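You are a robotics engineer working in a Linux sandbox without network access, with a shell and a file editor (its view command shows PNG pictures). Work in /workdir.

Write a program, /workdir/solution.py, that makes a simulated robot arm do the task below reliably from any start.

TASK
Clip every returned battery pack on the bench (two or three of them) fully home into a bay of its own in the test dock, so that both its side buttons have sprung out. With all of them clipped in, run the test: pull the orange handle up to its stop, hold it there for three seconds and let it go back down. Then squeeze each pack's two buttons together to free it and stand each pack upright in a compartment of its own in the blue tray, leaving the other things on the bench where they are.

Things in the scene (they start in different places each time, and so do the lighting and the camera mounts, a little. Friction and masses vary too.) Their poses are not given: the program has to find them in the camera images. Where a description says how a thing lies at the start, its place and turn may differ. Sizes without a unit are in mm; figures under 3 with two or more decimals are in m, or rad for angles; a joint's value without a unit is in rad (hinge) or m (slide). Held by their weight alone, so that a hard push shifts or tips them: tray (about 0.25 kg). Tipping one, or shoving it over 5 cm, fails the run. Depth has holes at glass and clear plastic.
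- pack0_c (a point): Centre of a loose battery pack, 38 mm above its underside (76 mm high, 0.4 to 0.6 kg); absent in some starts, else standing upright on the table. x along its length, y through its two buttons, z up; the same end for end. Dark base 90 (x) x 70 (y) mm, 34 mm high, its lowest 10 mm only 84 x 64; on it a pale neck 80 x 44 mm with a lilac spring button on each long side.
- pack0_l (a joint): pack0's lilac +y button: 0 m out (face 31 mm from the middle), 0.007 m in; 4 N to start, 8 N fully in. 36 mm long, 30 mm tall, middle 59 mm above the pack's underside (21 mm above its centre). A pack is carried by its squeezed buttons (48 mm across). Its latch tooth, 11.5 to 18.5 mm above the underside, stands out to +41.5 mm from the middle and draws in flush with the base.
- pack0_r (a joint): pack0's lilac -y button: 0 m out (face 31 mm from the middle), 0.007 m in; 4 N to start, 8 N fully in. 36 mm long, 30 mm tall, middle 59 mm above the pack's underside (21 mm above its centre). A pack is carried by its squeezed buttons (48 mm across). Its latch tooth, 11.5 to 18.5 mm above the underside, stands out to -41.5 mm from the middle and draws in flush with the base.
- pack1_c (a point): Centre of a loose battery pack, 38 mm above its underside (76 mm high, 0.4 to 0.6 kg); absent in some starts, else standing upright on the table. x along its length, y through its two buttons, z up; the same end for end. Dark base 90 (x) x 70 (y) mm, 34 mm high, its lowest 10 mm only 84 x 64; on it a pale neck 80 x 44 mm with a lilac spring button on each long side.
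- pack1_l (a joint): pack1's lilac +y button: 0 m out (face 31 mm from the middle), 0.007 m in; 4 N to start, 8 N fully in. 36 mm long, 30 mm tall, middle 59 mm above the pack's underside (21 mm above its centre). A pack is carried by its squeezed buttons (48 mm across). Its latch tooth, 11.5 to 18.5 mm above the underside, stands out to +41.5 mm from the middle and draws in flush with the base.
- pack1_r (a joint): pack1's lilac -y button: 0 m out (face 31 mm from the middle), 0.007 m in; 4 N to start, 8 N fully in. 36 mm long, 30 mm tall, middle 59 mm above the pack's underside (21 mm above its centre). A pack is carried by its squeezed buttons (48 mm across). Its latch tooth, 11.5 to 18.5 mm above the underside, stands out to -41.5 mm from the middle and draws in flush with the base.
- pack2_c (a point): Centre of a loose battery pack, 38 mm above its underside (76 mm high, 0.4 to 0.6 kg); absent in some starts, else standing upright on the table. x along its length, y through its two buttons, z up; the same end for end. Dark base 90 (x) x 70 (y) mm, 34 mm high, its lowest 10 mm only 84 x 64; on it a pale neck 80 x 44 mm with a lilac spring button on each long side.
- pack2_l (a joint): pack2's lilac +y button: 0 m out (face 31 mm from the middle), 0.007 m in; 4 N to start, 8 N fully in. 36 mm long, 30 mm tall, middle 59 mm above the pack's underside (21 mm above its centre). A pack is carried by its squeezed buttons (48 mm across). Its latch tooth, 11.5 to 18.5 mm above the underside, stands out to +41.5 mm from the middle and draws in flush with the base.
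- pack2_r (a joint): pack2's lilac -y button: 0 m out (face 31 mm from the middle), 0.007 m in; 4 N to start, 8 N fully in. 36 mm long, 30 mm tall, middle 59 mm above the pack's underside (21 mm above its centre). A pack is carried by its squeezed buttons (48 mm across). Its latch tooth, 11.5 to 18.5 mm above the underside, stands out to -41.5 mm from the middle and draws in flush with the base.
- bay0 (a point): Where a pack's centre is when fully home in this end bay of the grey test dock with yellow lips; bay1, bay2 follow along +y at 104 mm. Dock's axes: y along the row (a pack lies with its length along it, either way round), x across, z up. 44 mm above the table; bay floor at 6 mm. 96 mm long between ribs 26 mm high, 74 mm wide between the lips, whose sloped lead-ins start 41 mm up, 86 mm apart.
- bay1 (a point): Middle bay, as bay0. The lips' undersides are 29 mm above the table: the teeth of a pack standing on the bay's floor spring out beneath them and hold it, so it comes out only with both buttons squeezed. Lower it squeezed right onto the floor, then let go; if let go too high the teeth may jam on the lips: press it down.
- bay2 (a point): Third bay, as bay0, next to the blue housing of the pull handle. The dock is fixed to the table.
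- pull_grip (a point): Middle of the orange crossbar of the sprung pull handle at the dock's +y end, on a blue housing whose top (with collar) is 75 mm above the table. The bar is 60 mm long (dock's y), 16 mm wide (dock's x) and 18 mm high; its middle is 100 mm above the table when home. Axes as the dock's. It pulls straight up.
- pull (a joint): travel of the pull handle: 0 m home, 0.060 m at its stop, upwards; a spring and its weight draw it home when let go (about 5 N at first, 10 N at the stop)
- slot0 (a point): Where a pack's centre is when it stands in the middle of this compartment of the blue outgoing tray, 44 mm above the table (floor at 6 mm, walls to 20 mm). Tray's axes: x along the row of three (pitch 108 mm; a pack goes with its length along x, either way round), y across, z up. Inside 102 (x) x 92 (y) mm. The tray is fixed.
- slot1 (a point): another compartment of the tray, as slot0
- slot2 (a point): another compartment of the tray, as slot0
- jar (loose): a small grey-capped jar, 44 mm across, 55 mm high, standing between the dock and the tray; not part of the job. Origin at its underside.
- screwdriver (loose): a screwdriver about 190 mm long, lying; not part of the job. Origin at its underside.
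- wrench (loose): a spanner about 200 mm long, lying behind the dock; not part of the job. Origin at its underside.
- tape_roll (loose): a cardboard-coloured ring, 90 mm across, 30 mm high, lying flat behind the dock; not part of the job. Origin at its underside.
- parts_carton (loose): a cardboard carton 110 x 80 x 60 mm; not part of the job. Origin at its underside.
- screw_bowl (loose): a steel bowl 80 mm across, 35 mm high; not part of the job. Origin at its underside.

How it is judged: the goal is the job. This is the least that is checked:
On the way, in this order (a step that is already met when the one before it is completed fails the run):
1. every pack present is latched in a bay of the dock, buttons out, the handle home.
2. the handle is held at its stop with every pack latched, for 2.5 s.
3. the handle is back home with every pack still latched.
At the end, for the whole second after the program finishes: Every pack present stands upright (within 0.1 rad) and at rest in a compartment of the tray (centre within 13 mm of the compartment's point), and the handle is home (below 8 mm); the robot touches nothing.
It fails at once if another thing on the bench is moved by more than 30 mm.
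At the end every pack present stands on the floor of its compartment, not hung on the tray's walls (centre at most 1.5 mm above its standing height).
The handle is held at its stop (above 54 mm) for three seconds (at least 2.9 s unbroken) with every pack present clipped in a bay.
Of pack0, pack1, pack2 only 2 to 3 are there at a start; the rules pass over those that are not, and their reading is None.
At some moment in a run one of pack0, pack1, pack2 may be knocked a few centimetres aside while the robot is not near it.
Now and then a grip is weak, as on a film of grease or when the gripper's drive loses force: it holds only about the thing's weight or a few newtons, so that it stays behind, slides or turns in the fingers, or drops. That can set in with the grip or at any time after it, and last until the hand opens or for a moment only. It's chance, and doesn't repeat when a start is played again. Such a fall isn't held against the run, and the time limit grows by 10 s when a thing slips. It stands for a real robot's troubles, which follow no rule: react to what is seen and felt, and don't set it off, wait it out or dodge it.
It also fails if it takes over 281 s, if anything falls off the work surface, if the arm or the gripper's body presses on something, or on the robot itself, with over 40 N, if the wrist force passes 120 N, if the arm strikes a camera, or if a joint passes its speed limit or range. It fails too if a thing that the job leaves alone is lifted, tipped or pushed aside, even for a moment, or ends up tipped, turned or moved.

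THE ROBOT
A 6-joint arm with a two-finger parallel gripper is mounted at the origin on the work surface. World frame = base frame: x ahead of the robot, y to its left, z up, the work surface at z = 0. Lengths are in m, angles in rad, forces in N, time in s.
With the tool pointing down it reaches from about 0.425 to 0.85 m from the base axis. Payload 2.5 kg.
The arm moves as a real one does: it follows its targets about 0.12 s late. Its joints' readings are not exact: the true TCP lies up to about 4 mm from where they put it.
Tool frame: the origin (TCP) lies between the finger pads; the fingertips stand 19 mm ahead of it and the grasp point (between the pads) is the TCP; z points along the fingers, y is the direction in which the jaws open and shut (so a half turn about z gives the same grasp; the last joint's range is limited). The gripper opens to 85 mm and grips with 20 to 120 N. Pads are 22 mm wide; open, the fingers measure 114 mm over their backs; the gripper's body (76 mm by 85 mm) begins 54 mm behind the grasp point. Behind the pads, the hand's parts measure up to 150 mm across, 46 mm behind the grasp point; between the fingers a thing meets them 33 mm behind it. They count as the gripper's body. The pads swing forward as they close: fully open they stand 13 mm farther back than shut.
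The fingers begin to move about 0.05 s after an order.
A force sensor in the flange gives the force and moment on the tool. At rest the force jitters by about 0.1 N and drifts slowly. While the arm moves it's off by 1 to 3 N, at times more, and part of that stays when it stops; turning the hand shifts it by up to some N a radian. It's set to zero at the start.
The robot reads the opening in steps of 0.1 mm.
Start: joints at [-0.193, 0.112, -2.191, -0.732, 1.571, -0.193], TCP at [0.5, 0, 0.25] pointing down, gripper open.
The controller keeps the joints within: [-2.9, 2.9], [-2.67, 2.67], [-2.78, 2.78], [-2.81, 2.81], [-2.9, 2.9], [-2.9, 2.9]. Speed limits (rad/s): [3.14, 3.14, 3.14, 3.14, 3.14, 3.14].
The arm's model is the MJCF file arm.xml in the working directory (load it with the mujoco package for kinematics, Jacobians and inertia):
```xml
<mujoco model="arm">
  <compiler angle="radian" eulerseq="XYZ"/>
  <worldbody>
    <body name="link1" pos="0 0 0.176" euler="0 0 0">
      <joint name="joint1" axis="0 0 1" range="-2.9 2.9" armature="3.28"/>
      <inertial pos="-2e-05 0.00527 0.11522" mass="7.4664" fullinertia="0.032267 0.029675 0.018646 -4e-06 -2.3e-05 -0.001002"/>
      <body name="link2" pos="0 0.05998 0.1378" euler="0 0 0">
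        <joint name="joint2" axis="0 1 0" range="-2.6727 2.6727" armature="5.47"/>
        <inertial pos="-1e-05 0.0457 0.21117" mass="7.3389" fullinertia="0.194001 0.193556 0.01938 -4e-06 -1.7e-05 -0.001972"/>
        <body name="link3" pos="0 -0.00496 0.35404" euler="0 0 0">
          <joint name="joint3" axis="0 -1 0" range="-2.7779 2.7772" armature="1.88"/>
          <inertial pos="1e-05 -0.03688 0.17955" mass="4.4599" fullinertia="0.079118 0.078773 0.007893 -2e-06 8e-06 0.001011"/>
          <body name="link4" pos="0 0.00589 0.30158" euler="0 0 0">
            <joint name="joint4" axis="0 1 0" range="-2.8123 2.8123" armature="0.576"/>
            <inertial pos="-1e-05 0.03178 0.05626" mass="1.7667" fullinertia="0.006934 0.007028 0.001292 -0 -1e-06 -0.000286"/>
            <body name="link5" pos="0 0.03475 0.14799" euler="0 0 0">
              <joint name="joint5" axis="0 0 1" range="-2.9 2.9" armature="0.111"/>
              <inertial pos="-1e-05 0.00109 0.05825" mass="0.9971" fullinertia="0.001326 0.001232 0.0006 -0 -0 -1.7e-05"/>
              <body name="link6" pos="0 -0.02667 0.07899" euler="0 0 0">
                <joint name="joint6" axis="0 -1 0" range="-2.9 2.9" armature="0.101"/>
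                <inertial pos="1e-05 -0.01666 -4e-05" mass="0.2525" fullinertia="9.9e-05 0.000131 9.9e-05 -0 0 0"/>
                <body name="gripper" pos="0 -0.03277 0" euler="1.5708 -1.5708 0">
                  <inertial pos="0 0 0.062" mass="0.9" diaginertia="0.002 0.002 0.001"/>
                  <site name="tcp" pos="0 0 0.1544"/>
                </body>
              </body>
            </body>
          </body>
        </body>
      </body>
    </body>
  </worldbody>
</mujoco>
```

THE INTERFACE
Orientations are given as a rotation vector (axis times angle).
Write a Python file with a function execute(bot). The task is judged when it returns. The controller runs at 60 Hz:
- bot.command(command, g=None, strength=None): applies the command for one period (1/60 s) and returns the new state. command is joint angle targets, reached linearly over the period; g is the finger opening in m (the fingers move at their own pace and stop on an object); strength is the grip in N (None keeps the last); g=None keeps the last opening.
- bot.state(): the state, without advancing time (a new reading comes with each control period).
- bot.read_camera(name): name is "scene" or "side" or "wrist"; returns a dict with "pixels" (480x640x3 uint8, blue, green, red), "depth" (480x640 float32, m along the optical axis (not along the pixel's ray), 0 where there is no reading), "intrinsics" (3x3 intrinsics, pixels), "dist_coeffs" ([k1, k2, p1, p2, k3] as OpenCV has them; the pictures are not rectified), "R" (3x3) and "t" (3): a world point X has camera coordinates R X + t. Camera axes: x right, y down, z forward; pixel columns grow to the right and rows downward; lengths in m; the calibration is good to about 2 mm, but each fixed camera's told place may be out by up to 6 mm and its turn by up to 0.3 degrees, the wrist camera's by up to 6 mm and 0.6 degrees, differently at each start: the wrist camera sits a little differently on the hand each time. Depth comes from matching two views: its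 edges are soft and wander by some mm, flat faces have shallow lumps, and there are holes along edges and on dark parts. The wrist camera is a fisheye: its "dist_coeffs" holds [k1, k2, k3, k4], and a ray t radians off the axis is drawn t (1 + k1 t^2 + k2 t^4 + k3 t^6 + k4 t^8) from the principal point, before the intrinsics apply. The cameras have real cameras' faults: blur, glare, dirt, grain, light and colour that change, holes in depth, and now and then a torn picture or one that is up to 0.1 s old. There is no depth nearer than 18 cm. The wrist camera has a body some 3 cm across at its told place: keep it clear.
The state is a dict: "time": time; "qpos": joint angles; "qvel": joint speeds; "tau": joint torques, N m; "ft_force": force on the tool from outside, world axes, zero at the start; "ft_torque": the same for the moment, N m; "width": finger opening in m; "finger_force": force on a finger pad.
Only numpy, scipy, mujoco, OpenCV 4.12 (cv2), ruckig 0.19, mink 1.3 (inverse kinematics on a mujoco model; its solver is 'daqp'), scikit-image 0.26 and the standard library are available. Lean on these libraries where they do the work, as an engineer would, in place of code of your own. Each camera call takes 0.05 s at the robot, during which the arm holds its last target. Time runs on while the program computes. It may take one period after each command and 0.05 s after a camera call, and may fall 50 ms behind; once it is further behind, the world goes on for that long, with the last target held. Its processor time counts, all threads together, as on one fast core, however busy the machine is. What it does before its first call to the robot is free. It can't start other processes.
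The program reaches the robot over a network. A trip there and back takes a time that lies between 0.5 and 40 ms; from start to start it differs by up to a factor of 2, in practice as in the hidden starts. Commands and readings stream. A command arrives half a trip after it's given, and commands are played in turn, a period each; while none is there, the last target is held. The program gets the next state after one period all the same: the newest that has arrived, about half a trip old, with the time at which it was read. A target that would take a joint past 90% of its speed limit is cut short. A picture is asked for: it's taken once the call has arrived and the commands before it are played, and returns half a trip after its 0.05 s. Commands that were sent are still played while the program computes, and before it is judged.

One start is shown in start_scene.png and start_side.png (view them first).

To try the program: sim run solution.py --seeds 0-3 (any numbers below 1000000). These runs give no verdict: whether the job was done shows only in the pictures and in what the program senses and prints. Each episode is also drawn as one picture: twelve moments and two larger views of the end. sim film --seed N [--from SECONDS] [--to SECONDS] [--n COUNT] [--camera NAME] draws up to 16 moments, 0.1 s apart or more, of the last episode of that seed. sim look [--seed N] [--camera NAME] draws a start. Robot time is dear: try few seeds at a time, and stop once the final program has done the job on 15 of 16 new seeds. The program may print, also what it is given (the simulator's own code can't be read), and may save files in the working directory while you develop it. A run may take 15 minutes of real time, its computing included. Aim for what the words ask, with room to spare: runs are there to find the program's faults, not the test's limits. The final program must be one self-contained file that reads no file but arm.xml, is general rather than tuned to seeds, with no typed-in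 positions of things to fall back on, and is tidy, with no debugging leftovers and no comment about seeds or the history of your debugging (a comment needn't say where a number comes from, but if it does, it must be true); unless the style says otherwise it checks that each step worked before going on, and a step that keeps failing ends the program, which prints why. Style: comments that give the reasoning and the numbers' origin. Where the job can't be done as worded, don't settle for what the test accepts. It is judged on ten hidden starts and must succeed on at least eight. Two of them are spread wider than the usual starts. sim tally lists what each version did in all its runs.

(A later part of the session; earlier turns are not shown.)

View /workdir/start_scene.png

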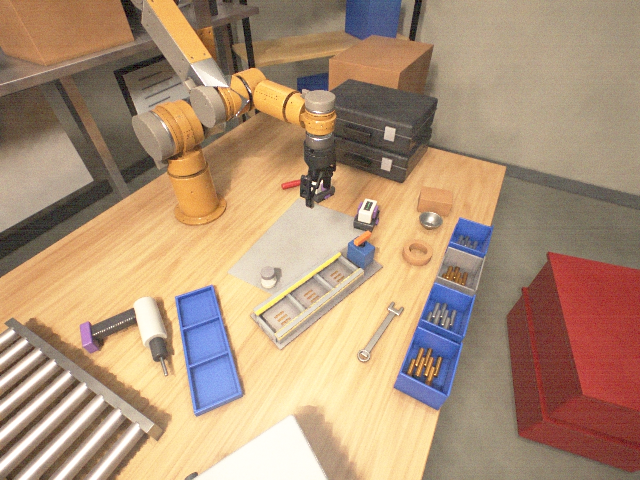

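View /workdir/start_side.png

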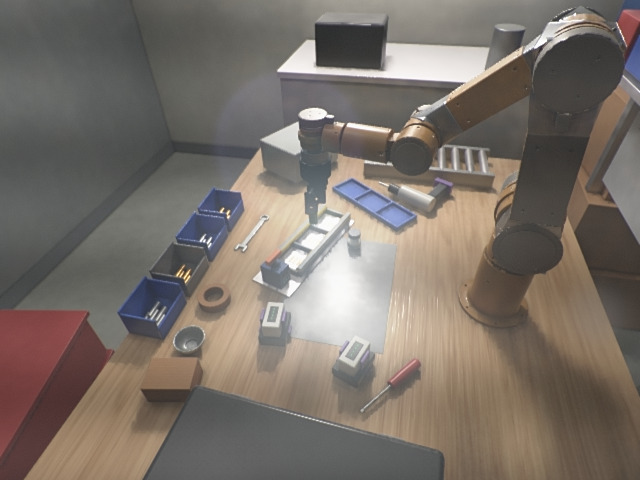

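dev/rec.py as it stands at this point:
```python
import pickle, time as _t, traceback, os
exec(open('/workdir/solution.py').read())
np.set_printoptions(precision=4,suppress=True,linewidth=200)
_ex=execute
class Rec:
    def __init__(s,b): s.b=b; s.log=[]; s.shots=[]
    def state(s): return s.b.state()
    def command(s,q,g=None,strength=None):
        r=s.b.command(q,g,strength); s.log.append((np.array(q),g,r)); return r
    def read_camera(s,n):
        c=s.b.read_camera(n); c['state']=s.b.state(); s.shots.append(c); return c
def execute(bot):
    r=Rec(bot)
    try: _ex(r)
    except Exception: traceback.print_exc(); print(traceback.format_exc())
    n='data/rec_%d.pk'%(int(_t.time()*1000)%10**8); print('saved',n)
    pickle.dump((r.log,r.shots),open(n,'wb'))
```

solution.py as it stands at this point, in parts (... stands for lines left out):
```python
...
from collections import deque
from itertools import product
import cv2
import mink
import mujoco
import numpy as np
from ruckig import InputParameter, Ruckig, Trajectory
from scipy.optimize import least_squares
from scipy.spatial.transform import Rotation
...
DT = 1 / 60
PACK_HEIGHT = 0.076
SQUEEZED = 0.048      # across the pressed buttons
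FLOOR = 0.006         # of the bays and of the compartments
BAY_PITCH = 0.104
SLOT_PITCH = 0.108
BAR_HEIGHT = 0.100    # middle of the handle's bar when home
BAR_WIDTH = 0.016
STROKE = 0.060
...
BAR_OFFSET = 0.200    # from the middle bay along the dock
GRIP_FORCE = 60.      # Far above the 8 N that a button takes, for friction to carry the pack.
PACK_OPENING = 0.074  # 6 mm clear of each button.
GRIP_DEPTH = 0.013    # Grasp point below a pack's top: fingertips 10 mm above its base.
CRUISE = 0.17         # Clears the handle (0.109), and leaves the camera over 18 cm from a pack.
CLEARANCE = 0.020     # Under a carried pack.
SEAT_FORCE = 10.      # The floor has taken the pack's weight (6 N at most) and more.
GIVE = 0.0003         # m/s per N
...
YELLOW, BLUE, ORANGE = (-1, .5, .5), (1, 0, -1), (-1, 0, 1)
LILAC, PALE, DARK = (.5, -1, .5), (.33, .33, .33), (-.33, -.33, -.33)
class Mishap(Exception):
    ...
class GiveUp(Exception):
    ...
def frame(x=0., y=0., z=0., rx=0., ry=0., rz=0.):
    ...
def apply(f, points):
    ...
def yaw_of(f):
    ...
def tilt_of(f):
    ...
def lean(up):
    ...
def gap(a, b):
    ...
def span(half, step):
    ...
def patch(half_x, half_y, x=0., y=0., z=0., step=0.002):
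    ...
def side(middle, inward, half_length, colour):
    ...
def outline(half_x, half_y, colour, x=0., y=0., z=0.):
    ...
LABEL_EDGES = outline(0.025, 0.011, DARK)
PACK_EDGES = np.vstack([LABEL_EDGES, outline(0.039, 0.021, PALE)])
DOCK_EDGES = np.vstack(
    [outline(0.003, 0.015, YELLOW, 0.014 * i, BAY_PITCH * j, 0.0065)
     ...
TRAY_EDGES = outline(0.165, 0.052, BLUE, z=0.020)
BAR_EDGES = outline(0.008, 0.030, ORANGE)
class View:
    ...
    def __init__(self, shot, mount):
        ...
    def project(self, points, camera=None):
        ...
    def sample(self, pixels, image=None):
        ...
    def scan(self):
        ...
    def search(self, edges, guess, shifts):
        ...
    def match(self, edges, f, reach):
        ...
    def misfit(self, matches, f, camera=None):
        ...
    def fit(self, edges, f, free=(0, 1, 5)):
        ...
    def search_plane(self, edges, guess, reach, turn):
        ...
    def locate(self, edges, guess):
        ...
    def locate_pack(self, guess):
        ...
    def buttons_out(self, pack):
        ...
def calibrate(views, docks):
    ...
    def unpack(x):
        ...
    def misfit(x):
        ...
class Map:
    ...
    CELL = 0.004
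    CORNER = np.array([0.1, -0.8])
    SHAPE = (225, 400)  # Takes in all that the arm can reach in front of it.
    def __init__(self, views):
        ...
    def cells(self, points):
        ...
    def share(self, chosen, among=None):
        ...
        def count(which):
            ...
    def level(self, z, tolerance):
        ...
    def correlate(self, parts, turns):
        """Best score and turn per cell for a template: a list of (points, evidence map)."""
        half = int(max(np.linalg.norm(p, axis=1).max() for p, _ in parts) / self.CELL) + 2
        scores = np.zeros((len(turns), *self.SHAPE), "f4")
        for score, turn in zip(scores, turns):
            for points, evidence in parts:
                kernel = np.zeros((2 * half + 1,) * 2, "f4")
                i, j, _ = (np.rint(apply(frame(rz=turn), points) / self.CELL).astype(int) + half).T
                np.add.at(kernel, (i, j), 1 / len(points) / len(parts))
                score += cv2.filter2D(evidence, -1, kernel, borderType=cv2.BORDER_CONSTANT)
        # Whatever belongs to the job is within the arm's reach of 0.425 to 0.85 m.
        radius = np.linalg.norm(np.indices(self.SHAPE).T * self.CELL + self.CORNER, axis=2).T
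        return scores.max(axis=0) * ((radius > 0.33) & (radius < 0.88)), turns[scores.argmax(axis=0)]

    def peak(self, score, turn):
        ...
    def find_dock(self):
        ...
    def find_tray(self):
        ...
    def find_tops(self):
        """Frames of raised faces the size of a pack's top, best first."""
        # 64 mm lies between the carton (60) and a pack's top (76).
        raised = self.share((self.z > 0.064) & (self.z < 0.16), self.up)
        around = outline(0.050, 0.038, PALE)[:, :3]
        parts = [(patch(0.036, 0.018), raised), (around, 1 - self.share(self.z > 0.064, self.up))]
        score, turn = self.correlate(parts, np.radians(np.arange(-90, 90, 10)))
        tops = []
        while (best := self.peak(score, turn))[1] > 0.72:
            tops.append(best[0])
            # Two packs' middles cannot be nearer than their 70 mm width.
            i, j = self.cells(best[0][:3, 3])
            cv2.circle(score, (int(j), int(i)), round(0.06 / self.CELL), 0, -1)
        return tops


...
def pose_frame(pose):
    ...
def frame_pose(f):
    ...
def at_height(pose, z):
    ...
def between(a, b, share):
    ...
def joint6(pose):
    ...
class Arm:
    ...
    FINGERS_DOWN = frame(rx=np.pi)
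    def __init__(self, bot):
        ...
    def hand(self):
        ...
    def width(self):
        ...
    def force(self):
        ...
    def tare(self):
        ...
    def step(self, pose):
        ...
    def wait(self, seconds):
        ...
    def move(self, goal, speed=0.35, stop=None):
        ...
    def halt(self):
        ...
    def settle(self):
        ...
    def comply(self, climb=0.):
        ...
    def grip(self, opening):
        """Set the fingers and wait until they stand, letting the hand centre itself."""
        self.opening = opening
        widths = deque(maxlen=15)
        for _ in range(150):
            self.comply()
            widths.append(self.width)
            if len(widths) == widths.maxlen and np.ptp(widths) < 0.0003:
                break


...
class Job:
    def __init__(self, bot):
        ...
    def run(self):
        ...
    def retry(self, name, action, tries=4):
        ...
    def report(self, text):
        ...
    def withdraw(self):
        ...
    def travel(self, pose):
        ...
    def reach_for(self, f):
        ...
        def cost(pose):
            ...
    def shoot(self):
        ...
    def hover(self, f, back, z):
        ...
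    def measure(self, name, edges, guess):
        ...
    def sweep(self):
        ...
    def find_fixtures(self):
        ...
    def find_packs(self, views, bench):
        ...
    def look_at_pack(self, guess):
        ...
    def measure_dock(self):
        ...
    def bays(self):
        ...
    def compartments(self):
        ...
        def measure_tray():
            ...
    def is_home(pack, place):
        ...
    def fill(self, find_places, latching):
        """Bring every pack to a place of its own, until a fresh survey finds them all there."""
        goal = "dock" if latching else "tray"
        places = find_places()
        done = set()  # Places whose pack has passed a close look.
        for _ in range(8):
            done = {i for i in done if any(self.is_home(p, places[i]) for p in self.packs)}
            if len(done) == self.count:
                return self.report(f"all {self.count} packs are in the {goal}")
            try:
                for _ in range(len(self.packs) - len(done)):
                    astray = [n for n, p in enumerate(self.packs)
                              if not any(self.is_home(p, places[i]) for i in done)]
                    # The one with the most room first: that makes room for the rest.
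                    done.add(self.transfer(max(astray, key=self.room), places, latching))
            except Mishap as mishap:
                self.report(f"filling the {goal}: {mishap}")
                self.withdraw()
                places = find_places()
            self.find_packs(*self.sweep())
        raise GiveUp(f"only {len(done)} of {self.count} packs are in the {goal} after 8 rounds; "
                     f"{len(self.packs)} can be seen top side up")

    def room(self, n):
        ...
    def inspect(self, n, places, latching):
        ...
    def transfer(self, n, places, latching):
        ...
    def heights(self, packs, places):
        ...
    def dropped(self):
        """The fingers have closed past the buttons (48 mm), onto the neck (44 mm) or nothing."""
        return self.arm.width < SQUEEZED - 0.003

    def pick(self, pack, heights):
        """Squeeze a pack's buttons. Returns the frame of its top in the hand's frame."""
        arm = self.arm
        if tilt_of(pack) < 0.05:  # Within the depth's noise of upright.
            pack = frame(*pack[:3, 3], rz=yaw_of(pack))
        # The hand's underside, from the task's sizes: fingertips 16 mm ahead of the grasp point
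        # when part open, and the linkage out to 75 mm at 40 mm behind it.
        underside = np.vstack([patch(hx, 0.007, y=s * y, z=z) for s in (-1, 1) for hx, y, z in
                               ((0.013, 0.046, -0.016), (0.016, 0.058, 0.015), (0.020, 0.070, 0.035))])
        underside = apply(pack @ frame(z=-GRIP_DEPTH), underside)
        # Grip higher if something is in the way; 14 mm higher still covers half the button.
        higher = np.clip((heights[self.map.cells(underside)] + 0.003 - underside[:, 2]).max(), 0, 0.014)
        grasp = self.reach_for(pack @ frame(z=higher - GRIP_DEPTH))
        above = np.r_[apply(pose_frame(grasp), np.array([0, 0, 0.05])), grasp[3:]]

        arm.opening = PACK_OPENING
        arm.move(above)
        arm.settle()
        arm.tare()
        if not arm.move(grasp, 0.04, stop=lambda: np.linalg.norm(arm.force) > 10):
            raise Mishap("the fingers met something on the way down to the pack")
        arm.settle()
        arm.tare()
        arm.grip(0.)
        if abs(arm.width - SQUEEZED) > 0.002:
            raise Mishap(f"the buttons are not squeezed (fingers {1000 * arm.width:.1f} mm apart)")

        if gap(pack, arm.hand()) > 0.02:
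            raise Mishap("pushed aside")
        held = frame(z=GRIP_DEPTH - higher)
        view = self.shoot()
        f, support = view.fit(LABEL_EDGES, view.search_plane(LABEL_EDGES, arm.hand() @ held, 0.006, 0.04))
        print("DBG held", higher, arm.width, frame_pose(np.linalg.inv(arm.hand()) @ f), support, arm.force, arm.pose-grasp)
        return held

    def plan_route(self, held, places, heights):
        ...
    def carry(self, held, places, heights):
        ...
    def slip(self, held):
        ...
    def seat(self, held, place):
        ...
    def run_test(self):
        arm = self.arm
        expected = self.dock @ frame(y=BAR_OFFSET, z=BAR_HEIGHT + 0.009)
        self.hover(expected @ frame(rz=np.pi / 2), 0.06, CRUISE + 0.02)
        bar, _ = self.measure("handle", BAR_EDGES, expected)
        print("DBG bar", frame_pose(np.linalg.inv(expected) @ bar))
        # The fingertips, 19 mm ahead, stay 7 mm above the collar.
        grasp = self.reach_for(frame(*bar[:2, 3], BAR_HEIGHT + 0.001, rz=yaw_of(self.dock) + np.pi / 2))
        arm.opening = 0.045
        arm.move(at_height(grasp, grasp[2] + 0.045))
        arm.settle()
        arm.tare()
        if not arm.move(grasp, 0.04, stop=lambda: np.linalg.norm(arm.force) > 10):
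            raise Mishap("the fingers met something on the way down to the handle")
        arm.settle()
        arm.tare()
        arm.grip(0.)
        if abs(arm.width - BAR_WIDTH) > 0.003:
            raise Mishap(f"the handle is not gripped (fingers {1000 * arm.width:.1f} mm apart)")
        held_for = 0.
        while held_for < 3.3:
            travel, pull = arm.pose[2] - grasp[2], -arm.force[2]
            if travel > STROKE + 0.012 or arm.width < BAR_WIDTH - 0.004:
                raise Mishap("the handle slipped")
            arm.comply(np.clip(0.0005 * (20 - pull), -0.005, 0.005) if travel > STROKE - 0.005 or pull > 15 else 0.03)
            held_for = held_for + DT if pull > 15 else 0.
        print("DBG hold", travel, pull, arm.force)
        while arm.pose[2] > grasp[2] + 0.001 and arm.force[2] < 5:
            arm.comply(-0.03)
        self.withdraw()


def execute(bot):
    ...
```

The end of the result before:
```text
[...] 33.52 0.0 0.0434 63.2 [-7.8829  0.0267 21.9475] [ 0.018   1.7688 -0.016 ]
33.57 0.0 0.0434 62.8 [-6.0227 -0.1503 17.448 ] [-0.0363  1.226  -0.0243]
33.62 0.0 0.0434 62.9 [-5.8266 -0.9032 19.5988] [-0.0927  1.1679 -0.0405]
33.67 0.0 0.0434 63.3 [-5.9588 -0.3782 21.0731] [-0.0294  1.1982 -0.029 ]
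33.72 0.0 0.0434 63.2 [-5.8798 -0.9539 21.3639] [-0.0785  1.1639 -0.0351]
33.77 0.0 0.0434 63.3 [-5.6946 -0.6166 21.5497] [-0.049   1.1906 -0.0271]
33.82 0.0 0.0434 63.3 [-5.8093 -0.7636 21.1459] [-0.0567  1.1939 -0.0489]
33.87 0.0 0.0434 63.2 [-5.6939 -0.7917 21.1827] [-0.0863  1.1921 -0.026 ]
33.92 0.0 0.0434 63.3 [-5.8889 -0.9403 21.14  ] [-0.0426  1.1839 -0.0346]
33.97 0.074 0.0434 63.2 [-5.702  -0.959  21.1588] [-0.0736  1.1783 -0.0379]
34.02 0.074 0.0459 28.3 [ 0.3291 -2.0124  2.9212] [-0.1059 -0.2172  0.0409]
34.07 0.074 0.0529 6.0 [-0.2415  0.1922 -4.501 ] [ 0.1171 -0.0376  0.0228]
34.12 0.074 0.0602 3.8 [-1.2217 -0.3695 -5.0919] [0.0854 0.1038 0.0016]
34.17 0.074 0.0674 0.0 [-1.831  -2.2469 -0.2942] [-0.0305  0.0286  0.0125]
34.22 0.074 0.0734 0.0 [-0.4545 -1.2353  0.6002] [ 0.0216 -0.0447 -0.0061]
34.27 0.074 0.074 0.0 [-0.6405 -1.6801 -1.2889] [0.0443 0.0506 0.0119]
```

```bash
cd /workdir; rm data/rec_*; python - <<'E'
s=open('solution.py').read()
s=s.replace('''        self.opening = opening
        widths = deque(maxlen=15)
        for _ in range(150):
            self.comply()
''','''        widths = deque(maxlen=15)
        for _ in range(240):
            # 50 mm/s, a third of the fingers' own pace, gives the hand time to yield.
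            self.opening = np.clip(opening, self.opening - 0.05 * DT, self.opening + 0.05 * DT)
            self.comply(np.clip(GIVE * self.force[2], -0.01, 0.01) * (abs(self.force[2]) > 3))
''')
s=s.replace('''np.ptp(widths) < 0.0003:
                break
''','''np.ptp(widths) < 0.0003:
                break
        self.opening = opening
''')
s=s.replace("        widths = deque(maxlen=15)\n","        self.opening = self.width\n        widths = deque(maxlen=15)\n")
s=s.replace("self.arm.width < SQUEEZED - 0.003","self.arm.width < 0.0405")
s=s.replace("abs(arm.width - SQUEEZED) > 0.002","not 0.041 < arm.width < 0.050")
s=s.replace("abs(arm.width - BAR_WIDTH) > 0.003","abs(arm.width - BAR_WIDTH) > 0.006").replace("BAR_WIDTH - 0.004","BAR_WIDTH - 0.007")
s=s.replace("(radius < 0.88)","(radius < 0.85)")
s=s.replace("            tops.append(best[0])\n","            tops.append(best[0])\n            print('DBG top',frame_pose(best[0]),best[1])\n")
s=s.replace("for _ in range(8):","for _ in range(3):")
open('solution.py','w').write(s)
s=open('dev/rec.py').read()
s=s.replace("    pickle.dump((r.log,r.shots),open(n,'wb'))","""    os.makedirs(n); pickle.dump(r.log,open(n+'/log','wb'))
    for i,c in enumerate(r.shots): pickle.dump(c,open(n+'/%03d'%i,'wb'))""").replace("rec_%d.pk","rec_%d")
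open('dev/rec.py','w').write(s)
E
df -h . | tail -1; time sim run dev/rec.py --seeds 2
```

```text
/dev/vda        252G  1.8G   80G   3% /
seed 2: ran (183.96 s, 7.13 s of it while the program computed)
  peaks (forces smoothed over 0.04 s; joint_speed as a share of its limit): {'wrist_N': 60.69, 'joint_speed': 0.74}
  printed:
    DBG top [0.548  0.328  0.     0.     0.     0.5236] 0.99110234
    DBG top [ 0.512   0.004   0.      0.      0.     -0.5236] 0.9886153
    DBG top [0.48   0.204  0.     0.     0.     0.3491] 0.9884825
    DBG top [ 0.692   0.06    0.      0.      0.     -0.3491] 0.96178585
    DBG top [0.564 0.508 0.    0.    0.    0.   ] 0.7545984
    DBG mount [ 0.0001 -0.0053  0.0001] [ 0.0015 -0.0034 -0.001 ] 0.11391563845422517 [ 0.628  -0.1305  0.     -0.0032 -0.0054 -0.3505]
    DBG pack [ 0.5161  0.0041  0.0756  0.0001 -0.0039 -0.6279] [0.0295 0.0308] []
    DBG held 0.0 0.043375000000000004 [ 0.0003  0.0004  0.013  -0.      0.     -0.0064] 1.0 [ 3.5131 -1.1292  5.56  ] [-0.0001  0.      0.0021 -0.     -0.      0.    ]
    DBG route [ 0.516   0.0041  0.1243 -0.     -0.     -0.6279] [array([ 0.536 , -0.0128,  0.1243,  0.    ,  0.    , -1.9213]), array([ 0.6637, -0.0328,  0.1243,  0.    ,  0.    , -1.9213])]
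    DBG lifted [-0.1077 -1.1158 -6.4337] 0.043375000000000004
    DBG slip [-0.0007 -0.0003  0.0099 -0.0011 -0.0334  0.0037] 1.0
    DBG slip [-0.0006 -0.0001  0.0106 -0.0062 -0.017   0.0003] 1.0
    DBG seat [-0.      0.      0.0013  0.      0.      0.    ] 0.003555146844519963 [-7.5043  0.089  10.5923]
    DBG seat [-0.      0.      0.0013  0.      0.      0.    ] 0.0034893001795817946 [-17.7214   1.1919  20.9599]
    DBG pack [ 0.6647 -0.0319  0.0818 -0.0016 -0.0022  1.2222] [0.0335 0.0305] [array([ 0.0012, -0.0006, -0.0002])]
    DBG pack [0.5515 0.3284 0.076  0.     0.0003 0.4542] [0.0303 0.0308] []
    DBG held 0.0 0.043375000000000004 [ 0.0004  0.0005  0.013  -0.      0.     -0.01  ] 0.9444444444444444 [1.5627 2.0402 4.892 ] [-0.0002 -0.0001  0.0019  0.      0.      0.    ]
    DBG route [0.5513 0.3284 0.1589 0.     0.     0.4542] [array([ 0.4913, -0.0705,  0.1589,  0.    ,  0.    ,  1.2203]), array([ 0.628 , -0.1305,  0.1589,  0.    ,  0.    ,  1.2203])]
    DBG lifted [-0.2419 -0.8948 -6.1768] 0.043250000000000004
    DBG slip [-0.0014 -0.0003  0.0094  0.0001  0.0047 -0.0041] 1.0
    DBG slip [-0.     -0.0005  0.008  -0.0034 -0.1419  0.0235] 0.8541666666666666
    DBG seat [-0.      0.      0.0014  0.      0.      0.    ] 0.00387953327240817 [-7.1412  1.6005 10.8555]
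    DBG seat [-0.      0.      0.0014  0.      0.      0.    ] 0.003821819437378998 [-17.6544   4.182   21.4622]
    DBG pack [ 0.6286 -0.1326  0.0817  0.0016 -0.0006  1.2155] [0.0308 0.031 ] [array([-0.0017, -0.0013, -0.0003])]
    DBG pack [ 0.4811  0.205   0.0757  0.0028 -0.0005  0.2842] [0.0303 0.0308] []
    DBG held 0.0 0.043375000000000004 [-0.      0.0003  0.013   0.     -0.     -0.0024] 1.0 [2.6317 0.9959 5.5995] [-0.0002 -0.      0.0021  0.      0.      0.    ]
    DBG route [0.4809 0.205  0.1648 0.     0.     0.2842] [array([ 0.5009, -0.0482,  0.1648,  0.    ,  0.    ,  1.2203]), array([ 0.5922, -0.2282,  0.1648,  0.    ,  0.    ,  1.2203])]
    DBG lifted [-0.6862 -0.8744 -4.9412] 0.043375000000000004
    DBG slip [ 0.0002 -0.0005  0.0087 -0.0028 -0.161   0.0268] 0.8541666666666666
    DBG slip [ 0.0102 -0.0004  0.0098 -0.0004 -0.0163 -0.0007] 0.7083333333333334
    DBG seat [-0.      0.      0.0006  0.      0.      0.    ] 0.0034139212759979887 [-5.7026  2.7834 11.6905]
    DBG seat [-0.      0.      0.0006  0.      0.      0.    ] 0.003353430995966744 [-16.0713   7.9393  23.4377]
    DBG pack [ 0.593  -0.2305  0.0819  0.0002 -0.0007  1.2162] [0.0308 0.0313] [array([-0.0019, -0.0015, -0.0001])]
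    DBG top [ 0.664  -0.032   0.      0.      0.      1.2217] 0.96532243
    DBG top [ 0.696   0.056   0.      0.      0.     -0.5236] 0.9531549
    DBG top [ 0.632  -0.132   0.      0.      0.      1.3963] 0.9445059
    DBG top [ 0.592  -0.236   0.      0.      0.      1.2217] 0.94082123
    DBG top [0.564 0.508 0.    0.    0.    0.   ] 0.7683865
    [ 88.7 s] all 3 packs are in the dock
    DBG bar [-0.0017  0.0039  0.      0.      0.     -0.0049]
    DBG hold 0.059929797997086615 19.466999569484425 [ -4.1659  -0.4304 -19.484 ]
    DBG pack [ 0.6623 -0.0288  0.0818  0.0003  0.0014  1.2133] [0.0305 0.0328] []
    DBG held 0.0 0.043375000000000004 [ 0.002   0.0005  0.013  -0.     -0.     -0.0033] 0.972972972972973 [ 0.8202 -2.3615  5.5426] [-0.0003 -0.      0.0021  0.      0.      0.    ]
    DBG route [ 0.662  -0.0289  0.1653  0.      0.      1.2133] [array([ 0.73  , -0.3134,  0.1653,  0.    ,  0.    ,  1.2133]), array([ 0.51  , -0.4134,  0.1653,  0.    ,  0.    , -0.5948])]
    DBG lifted [-0.3015 -0.352  -5.1591] 0.043250000000000004
    DBG slip [ 0.0122 -0.0002  0.0092 -0.0001 -0.03    0.0078] 0.7083333333333334
    DBG slip [ 0.0013 -0.0005  0.0076 -0.0048 -0.1332  0.023 ] 0.8541666666666666
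    DBG seat [0.     0.     0.0012 0.     0.     0.    ] 0.004319747805313939 [-3.0285  1.1616 10.8812]
    DBG seat [0.     0.     0.0012 0.     0.     0.    ] 0.004318100013541215 [-3.51    2.4586 15.3019]
    DBG pack [ 0.5099 -0.4143  0.082   0.0018 -0.0019 -0.591 ] [0.0303 0.0315] [array([ 0.0004, -0.0008, -0.    ])]
    DBG pack [ 0.6283 -0.1314  0.0817 -0.0026 -0.0027  1.2236] [0.0315 0.03  ] []
    DBG held 0.0 0.043375000000000004 [ 0.0021  0.0005  0.013  -0.      0.     -0.0089] 0.9459459459459459 [ 2.0262 -1.8613  4.7437] [-0.0022  0.0007  0.0034  0.      0.      0.    ]
    DBG route [ 0.6261 -0.1308  0.1653  0.      0.     -1.918 ] [array([ 0.5605, -0.1729,  0.1653,  0.    ,  0.    , -1.918 ]), array([ 0.4205, -0.3529,  0.1653,  0.    ,  0.    , -0.5948])]
    DBG lifted [ 0.3037 -0.9195 -6.4327] 0.043250000000000004
    DBG slip [ 0.0006 -0.0002  0.0096 -0.0042 -0.0068 -0.004 ] 0.975609756097561
    DBG slip [ 0.0003 -0.0004  0.0086 -0.0058 -0.0355  0.0022] 1.0
    DBG seat [0.     0.     0.0014 0.     0.     0.    ] 0.004021392621419345 [-2.5637  1.3055 10.1605]
    DBG seat [0.     0.     0.0014 0.     0.     0.    ] 0.003954186385292768 [-3.11    2.8634 15.9933]
    DBG pack [ 0.4203 -0.3533  0.0819 -0.0003 -0.0019 -0.6011] [0.0298 0.0293] [array([ 0.    , -0.0005, -0.0001])]
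    DBG pack [ 0.5927 -0.2294  0.0818 -0.003  -0.0014  1.2134] [0.031  0.0303] []
    DBG held 0.0 0.043375000000000004 [ 0.002   0.0005  0.013   0.      0.     -0.001 ] 0.9459459459459459 [ 1.3926 -1.0234  4.9084] [-0.0021  0.001   0.0035  0.      0.      0.    ]
    DBG route [ 0.5906 -0.2285  0.165   0.      0.     -1.9282] [array([ 0.3511, -0.3524,  0.165 ,  0.    ,  0.    , -0.5948]), array([ 0.3311, -0.2924,  0.165 ,  0.    ,  0.    , -0.5948])]
    DBG lifted [-0.8313 -0.061  -6.2947] 0.043250000000000004
    DBG slip [ 0.0015 -0.0003  0.0084 -0.0034 -0.1252  0.0241] 0.8541666666666666
    DBG slip [ 0.0014 -0.0006  0.0073 -0.0034 -0.1573  0.0313] 0.8541666666666666
    DBG seat [-0.      0.      0.0015  0.      0.      0.    ] 0.0038168595358872293 [-2.0903  4.2976 11.2781]
    DBG seat [-0.      0.      0.0015  0.      0.      0.    ] 0.003749190602294672 [-3.0518  6.2149 18.8964]
    DBG pack [ 0.3307 -0.2927  0.0819  0.0009 -0.0006 -0.5966] [0.0295 0.032 ] [array([-0.0001, -0.0005, -0.0001])]
    DBG top [ 0.332  -0.296   0.      0.      0.     -0.8727] 0.9731315
    DBG top [ 0.7     0.06    0.      0.      0.     -0.3491] 0.9665238
    DBG top [ 0.424  -0.356   0.      0.      0.     -0.6981] 0.9345072
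    DBG top [ 0.508  -0.42    0.      0.      0.     -0.6981] 0.929417
    DBG top [0.564 0.508 0.    0.    0.    0.   ] 0.7758012
    [181.9 s] all 3 packs are in the tray
    saved data/rec_18517677
seed 2 drawn, picture: /workdir/pics/film_6_2.png
1 run

real	3m38.971s
user	0m0.030s
sys	0m0.000s
```

View /workdir/pics/film_6_2.png

```bash
cd /workdir; cat > dev/l.py <<'E'
import pickle,glob,sys
exec(open('solution.py').read())
np.set_printoptions(precision=4,suppress=True,linewidth=200)
def load(n):
    return pickle.load(open(n+'/log','rb')),[pickle.load(open(f,'rb')) for f in sorted(glob.glob(n+'/[0-9]*'))]
cfg=mink.Configuration(mujoco.MjModel.from_xml_path("arm.xml"))
def FK(q):
    cfg.update(np.array(q)); return cfg.get_transform_frame_to_world("tcp","site").as_matrix()@frame(rx=np.pi)
def plot(log,t0,t1,name):
    L=[l for l in log if t0<l[2]['time']<t1]
    t=np.array([l[2]['time'] for l in L]); C=np.array([FK(l[0])[:3,3] for l in L]); A=np.array([FK(l[2]['qpos'])[:3,3] for l in L])
    F=np.array([l[2]['ft_force'] for l in L]); W=np.array([[l[2]['width']*1e3,l[2]['finger_force']] for l in L])
    im=np.full((1000,1800,3),255,'u1')
    for r,(Y,nm) in enumerate([(np.c_[C[:,2],A[:,2]]*1e3,'z'),(np.clip((A-C)*1e3,-6,6),'err'),(F,'F'),(W,'w,ff')]):
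        lo,hi=Y.min(),Y.max()
        for v in np.linspace(lo,hi,6):
            y=int(r*250+240-(v-lo)/(hi-lo)*225);cv2.line(im,(0,y),(1800,y),(225,)*3);cv2.putText(im,'%s %.1f'%(nm,v),(0,y),0,.4,(0,0,0))
        for k in range(Y.shape[1]):
            cv2.polylines(im,[np.c_[(t-t0)/(t1-t0)*1800,r*250+240-(Y[:,k]-lo)/(hi-lo)*225].astype('i4')],False,[(0,0,255),(0,160,0),(255,0,0)][k])
    for x in np.linspace(t0,t1,21): cv2.putText(im,'%.1f'%x,(int((x-t0)/(t1-t0)*1800),998),0,.4,(0,0,0))
    cv2.imwrite(name,im)
E
cat > dev/t2.py <<'E'
exec(open('dev/l.py').read())
log,shots=load('data/rec_18517677')
plot(log,20,120,'dev/a.png')
H=[s for s in shots if s['state']['width']<.05]
cv2.imwrite('dev/b.png',np.vstack([np.hstack([s['pixels'][150:450,180:540] for s in H[i:i+6]]) for i in (0,6,12)]))
F=np.array([l[2]['ft_force'] for l in log]);i=np.linalg.norm(F,axis=1).argmax();print(log[i][2])
V=np.array([l[2]['qvel'] for l in log]);print(abs(V).max(0))
E
python dev/t2.py
```

View /workdir/dev/a.png

View /workdir/dev/b.png

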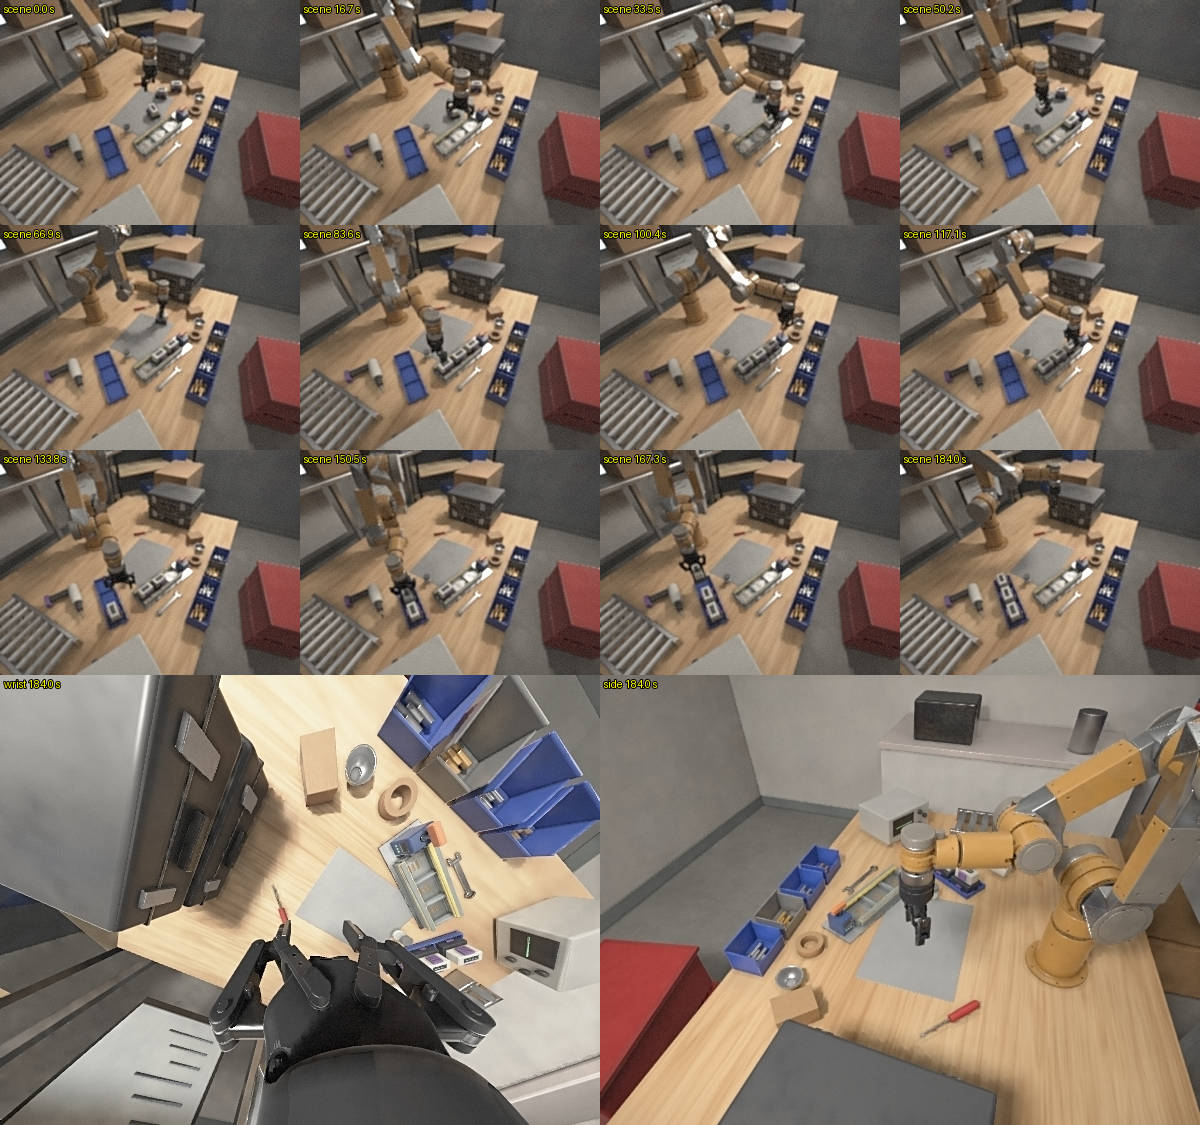

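```text
{'time': 139.2083, 'qpos': array([-0.3549,  0.8412, -1.8042, -1.0798,  1.5685,  1.5623]), 'qvel': array([ 0.0006, -0.0383, -0.0439, -0.0264,  0.0011, -0.0005]), 'tau': array([ -2.4455, -35.9002,  16.8436,  -4.1973,   0.1095,  -0.3454]), 'ft_force': array([-47.3142,  12.8568,  49.4852]), 'ft_torque': array([3.039 , 9.1988, 0.0233]), 'finger_force': 32.65292286872864, 'width': 0.04625}
[0.7577 0.9701 0.9262 1.023  0.1371 2.3128]
```

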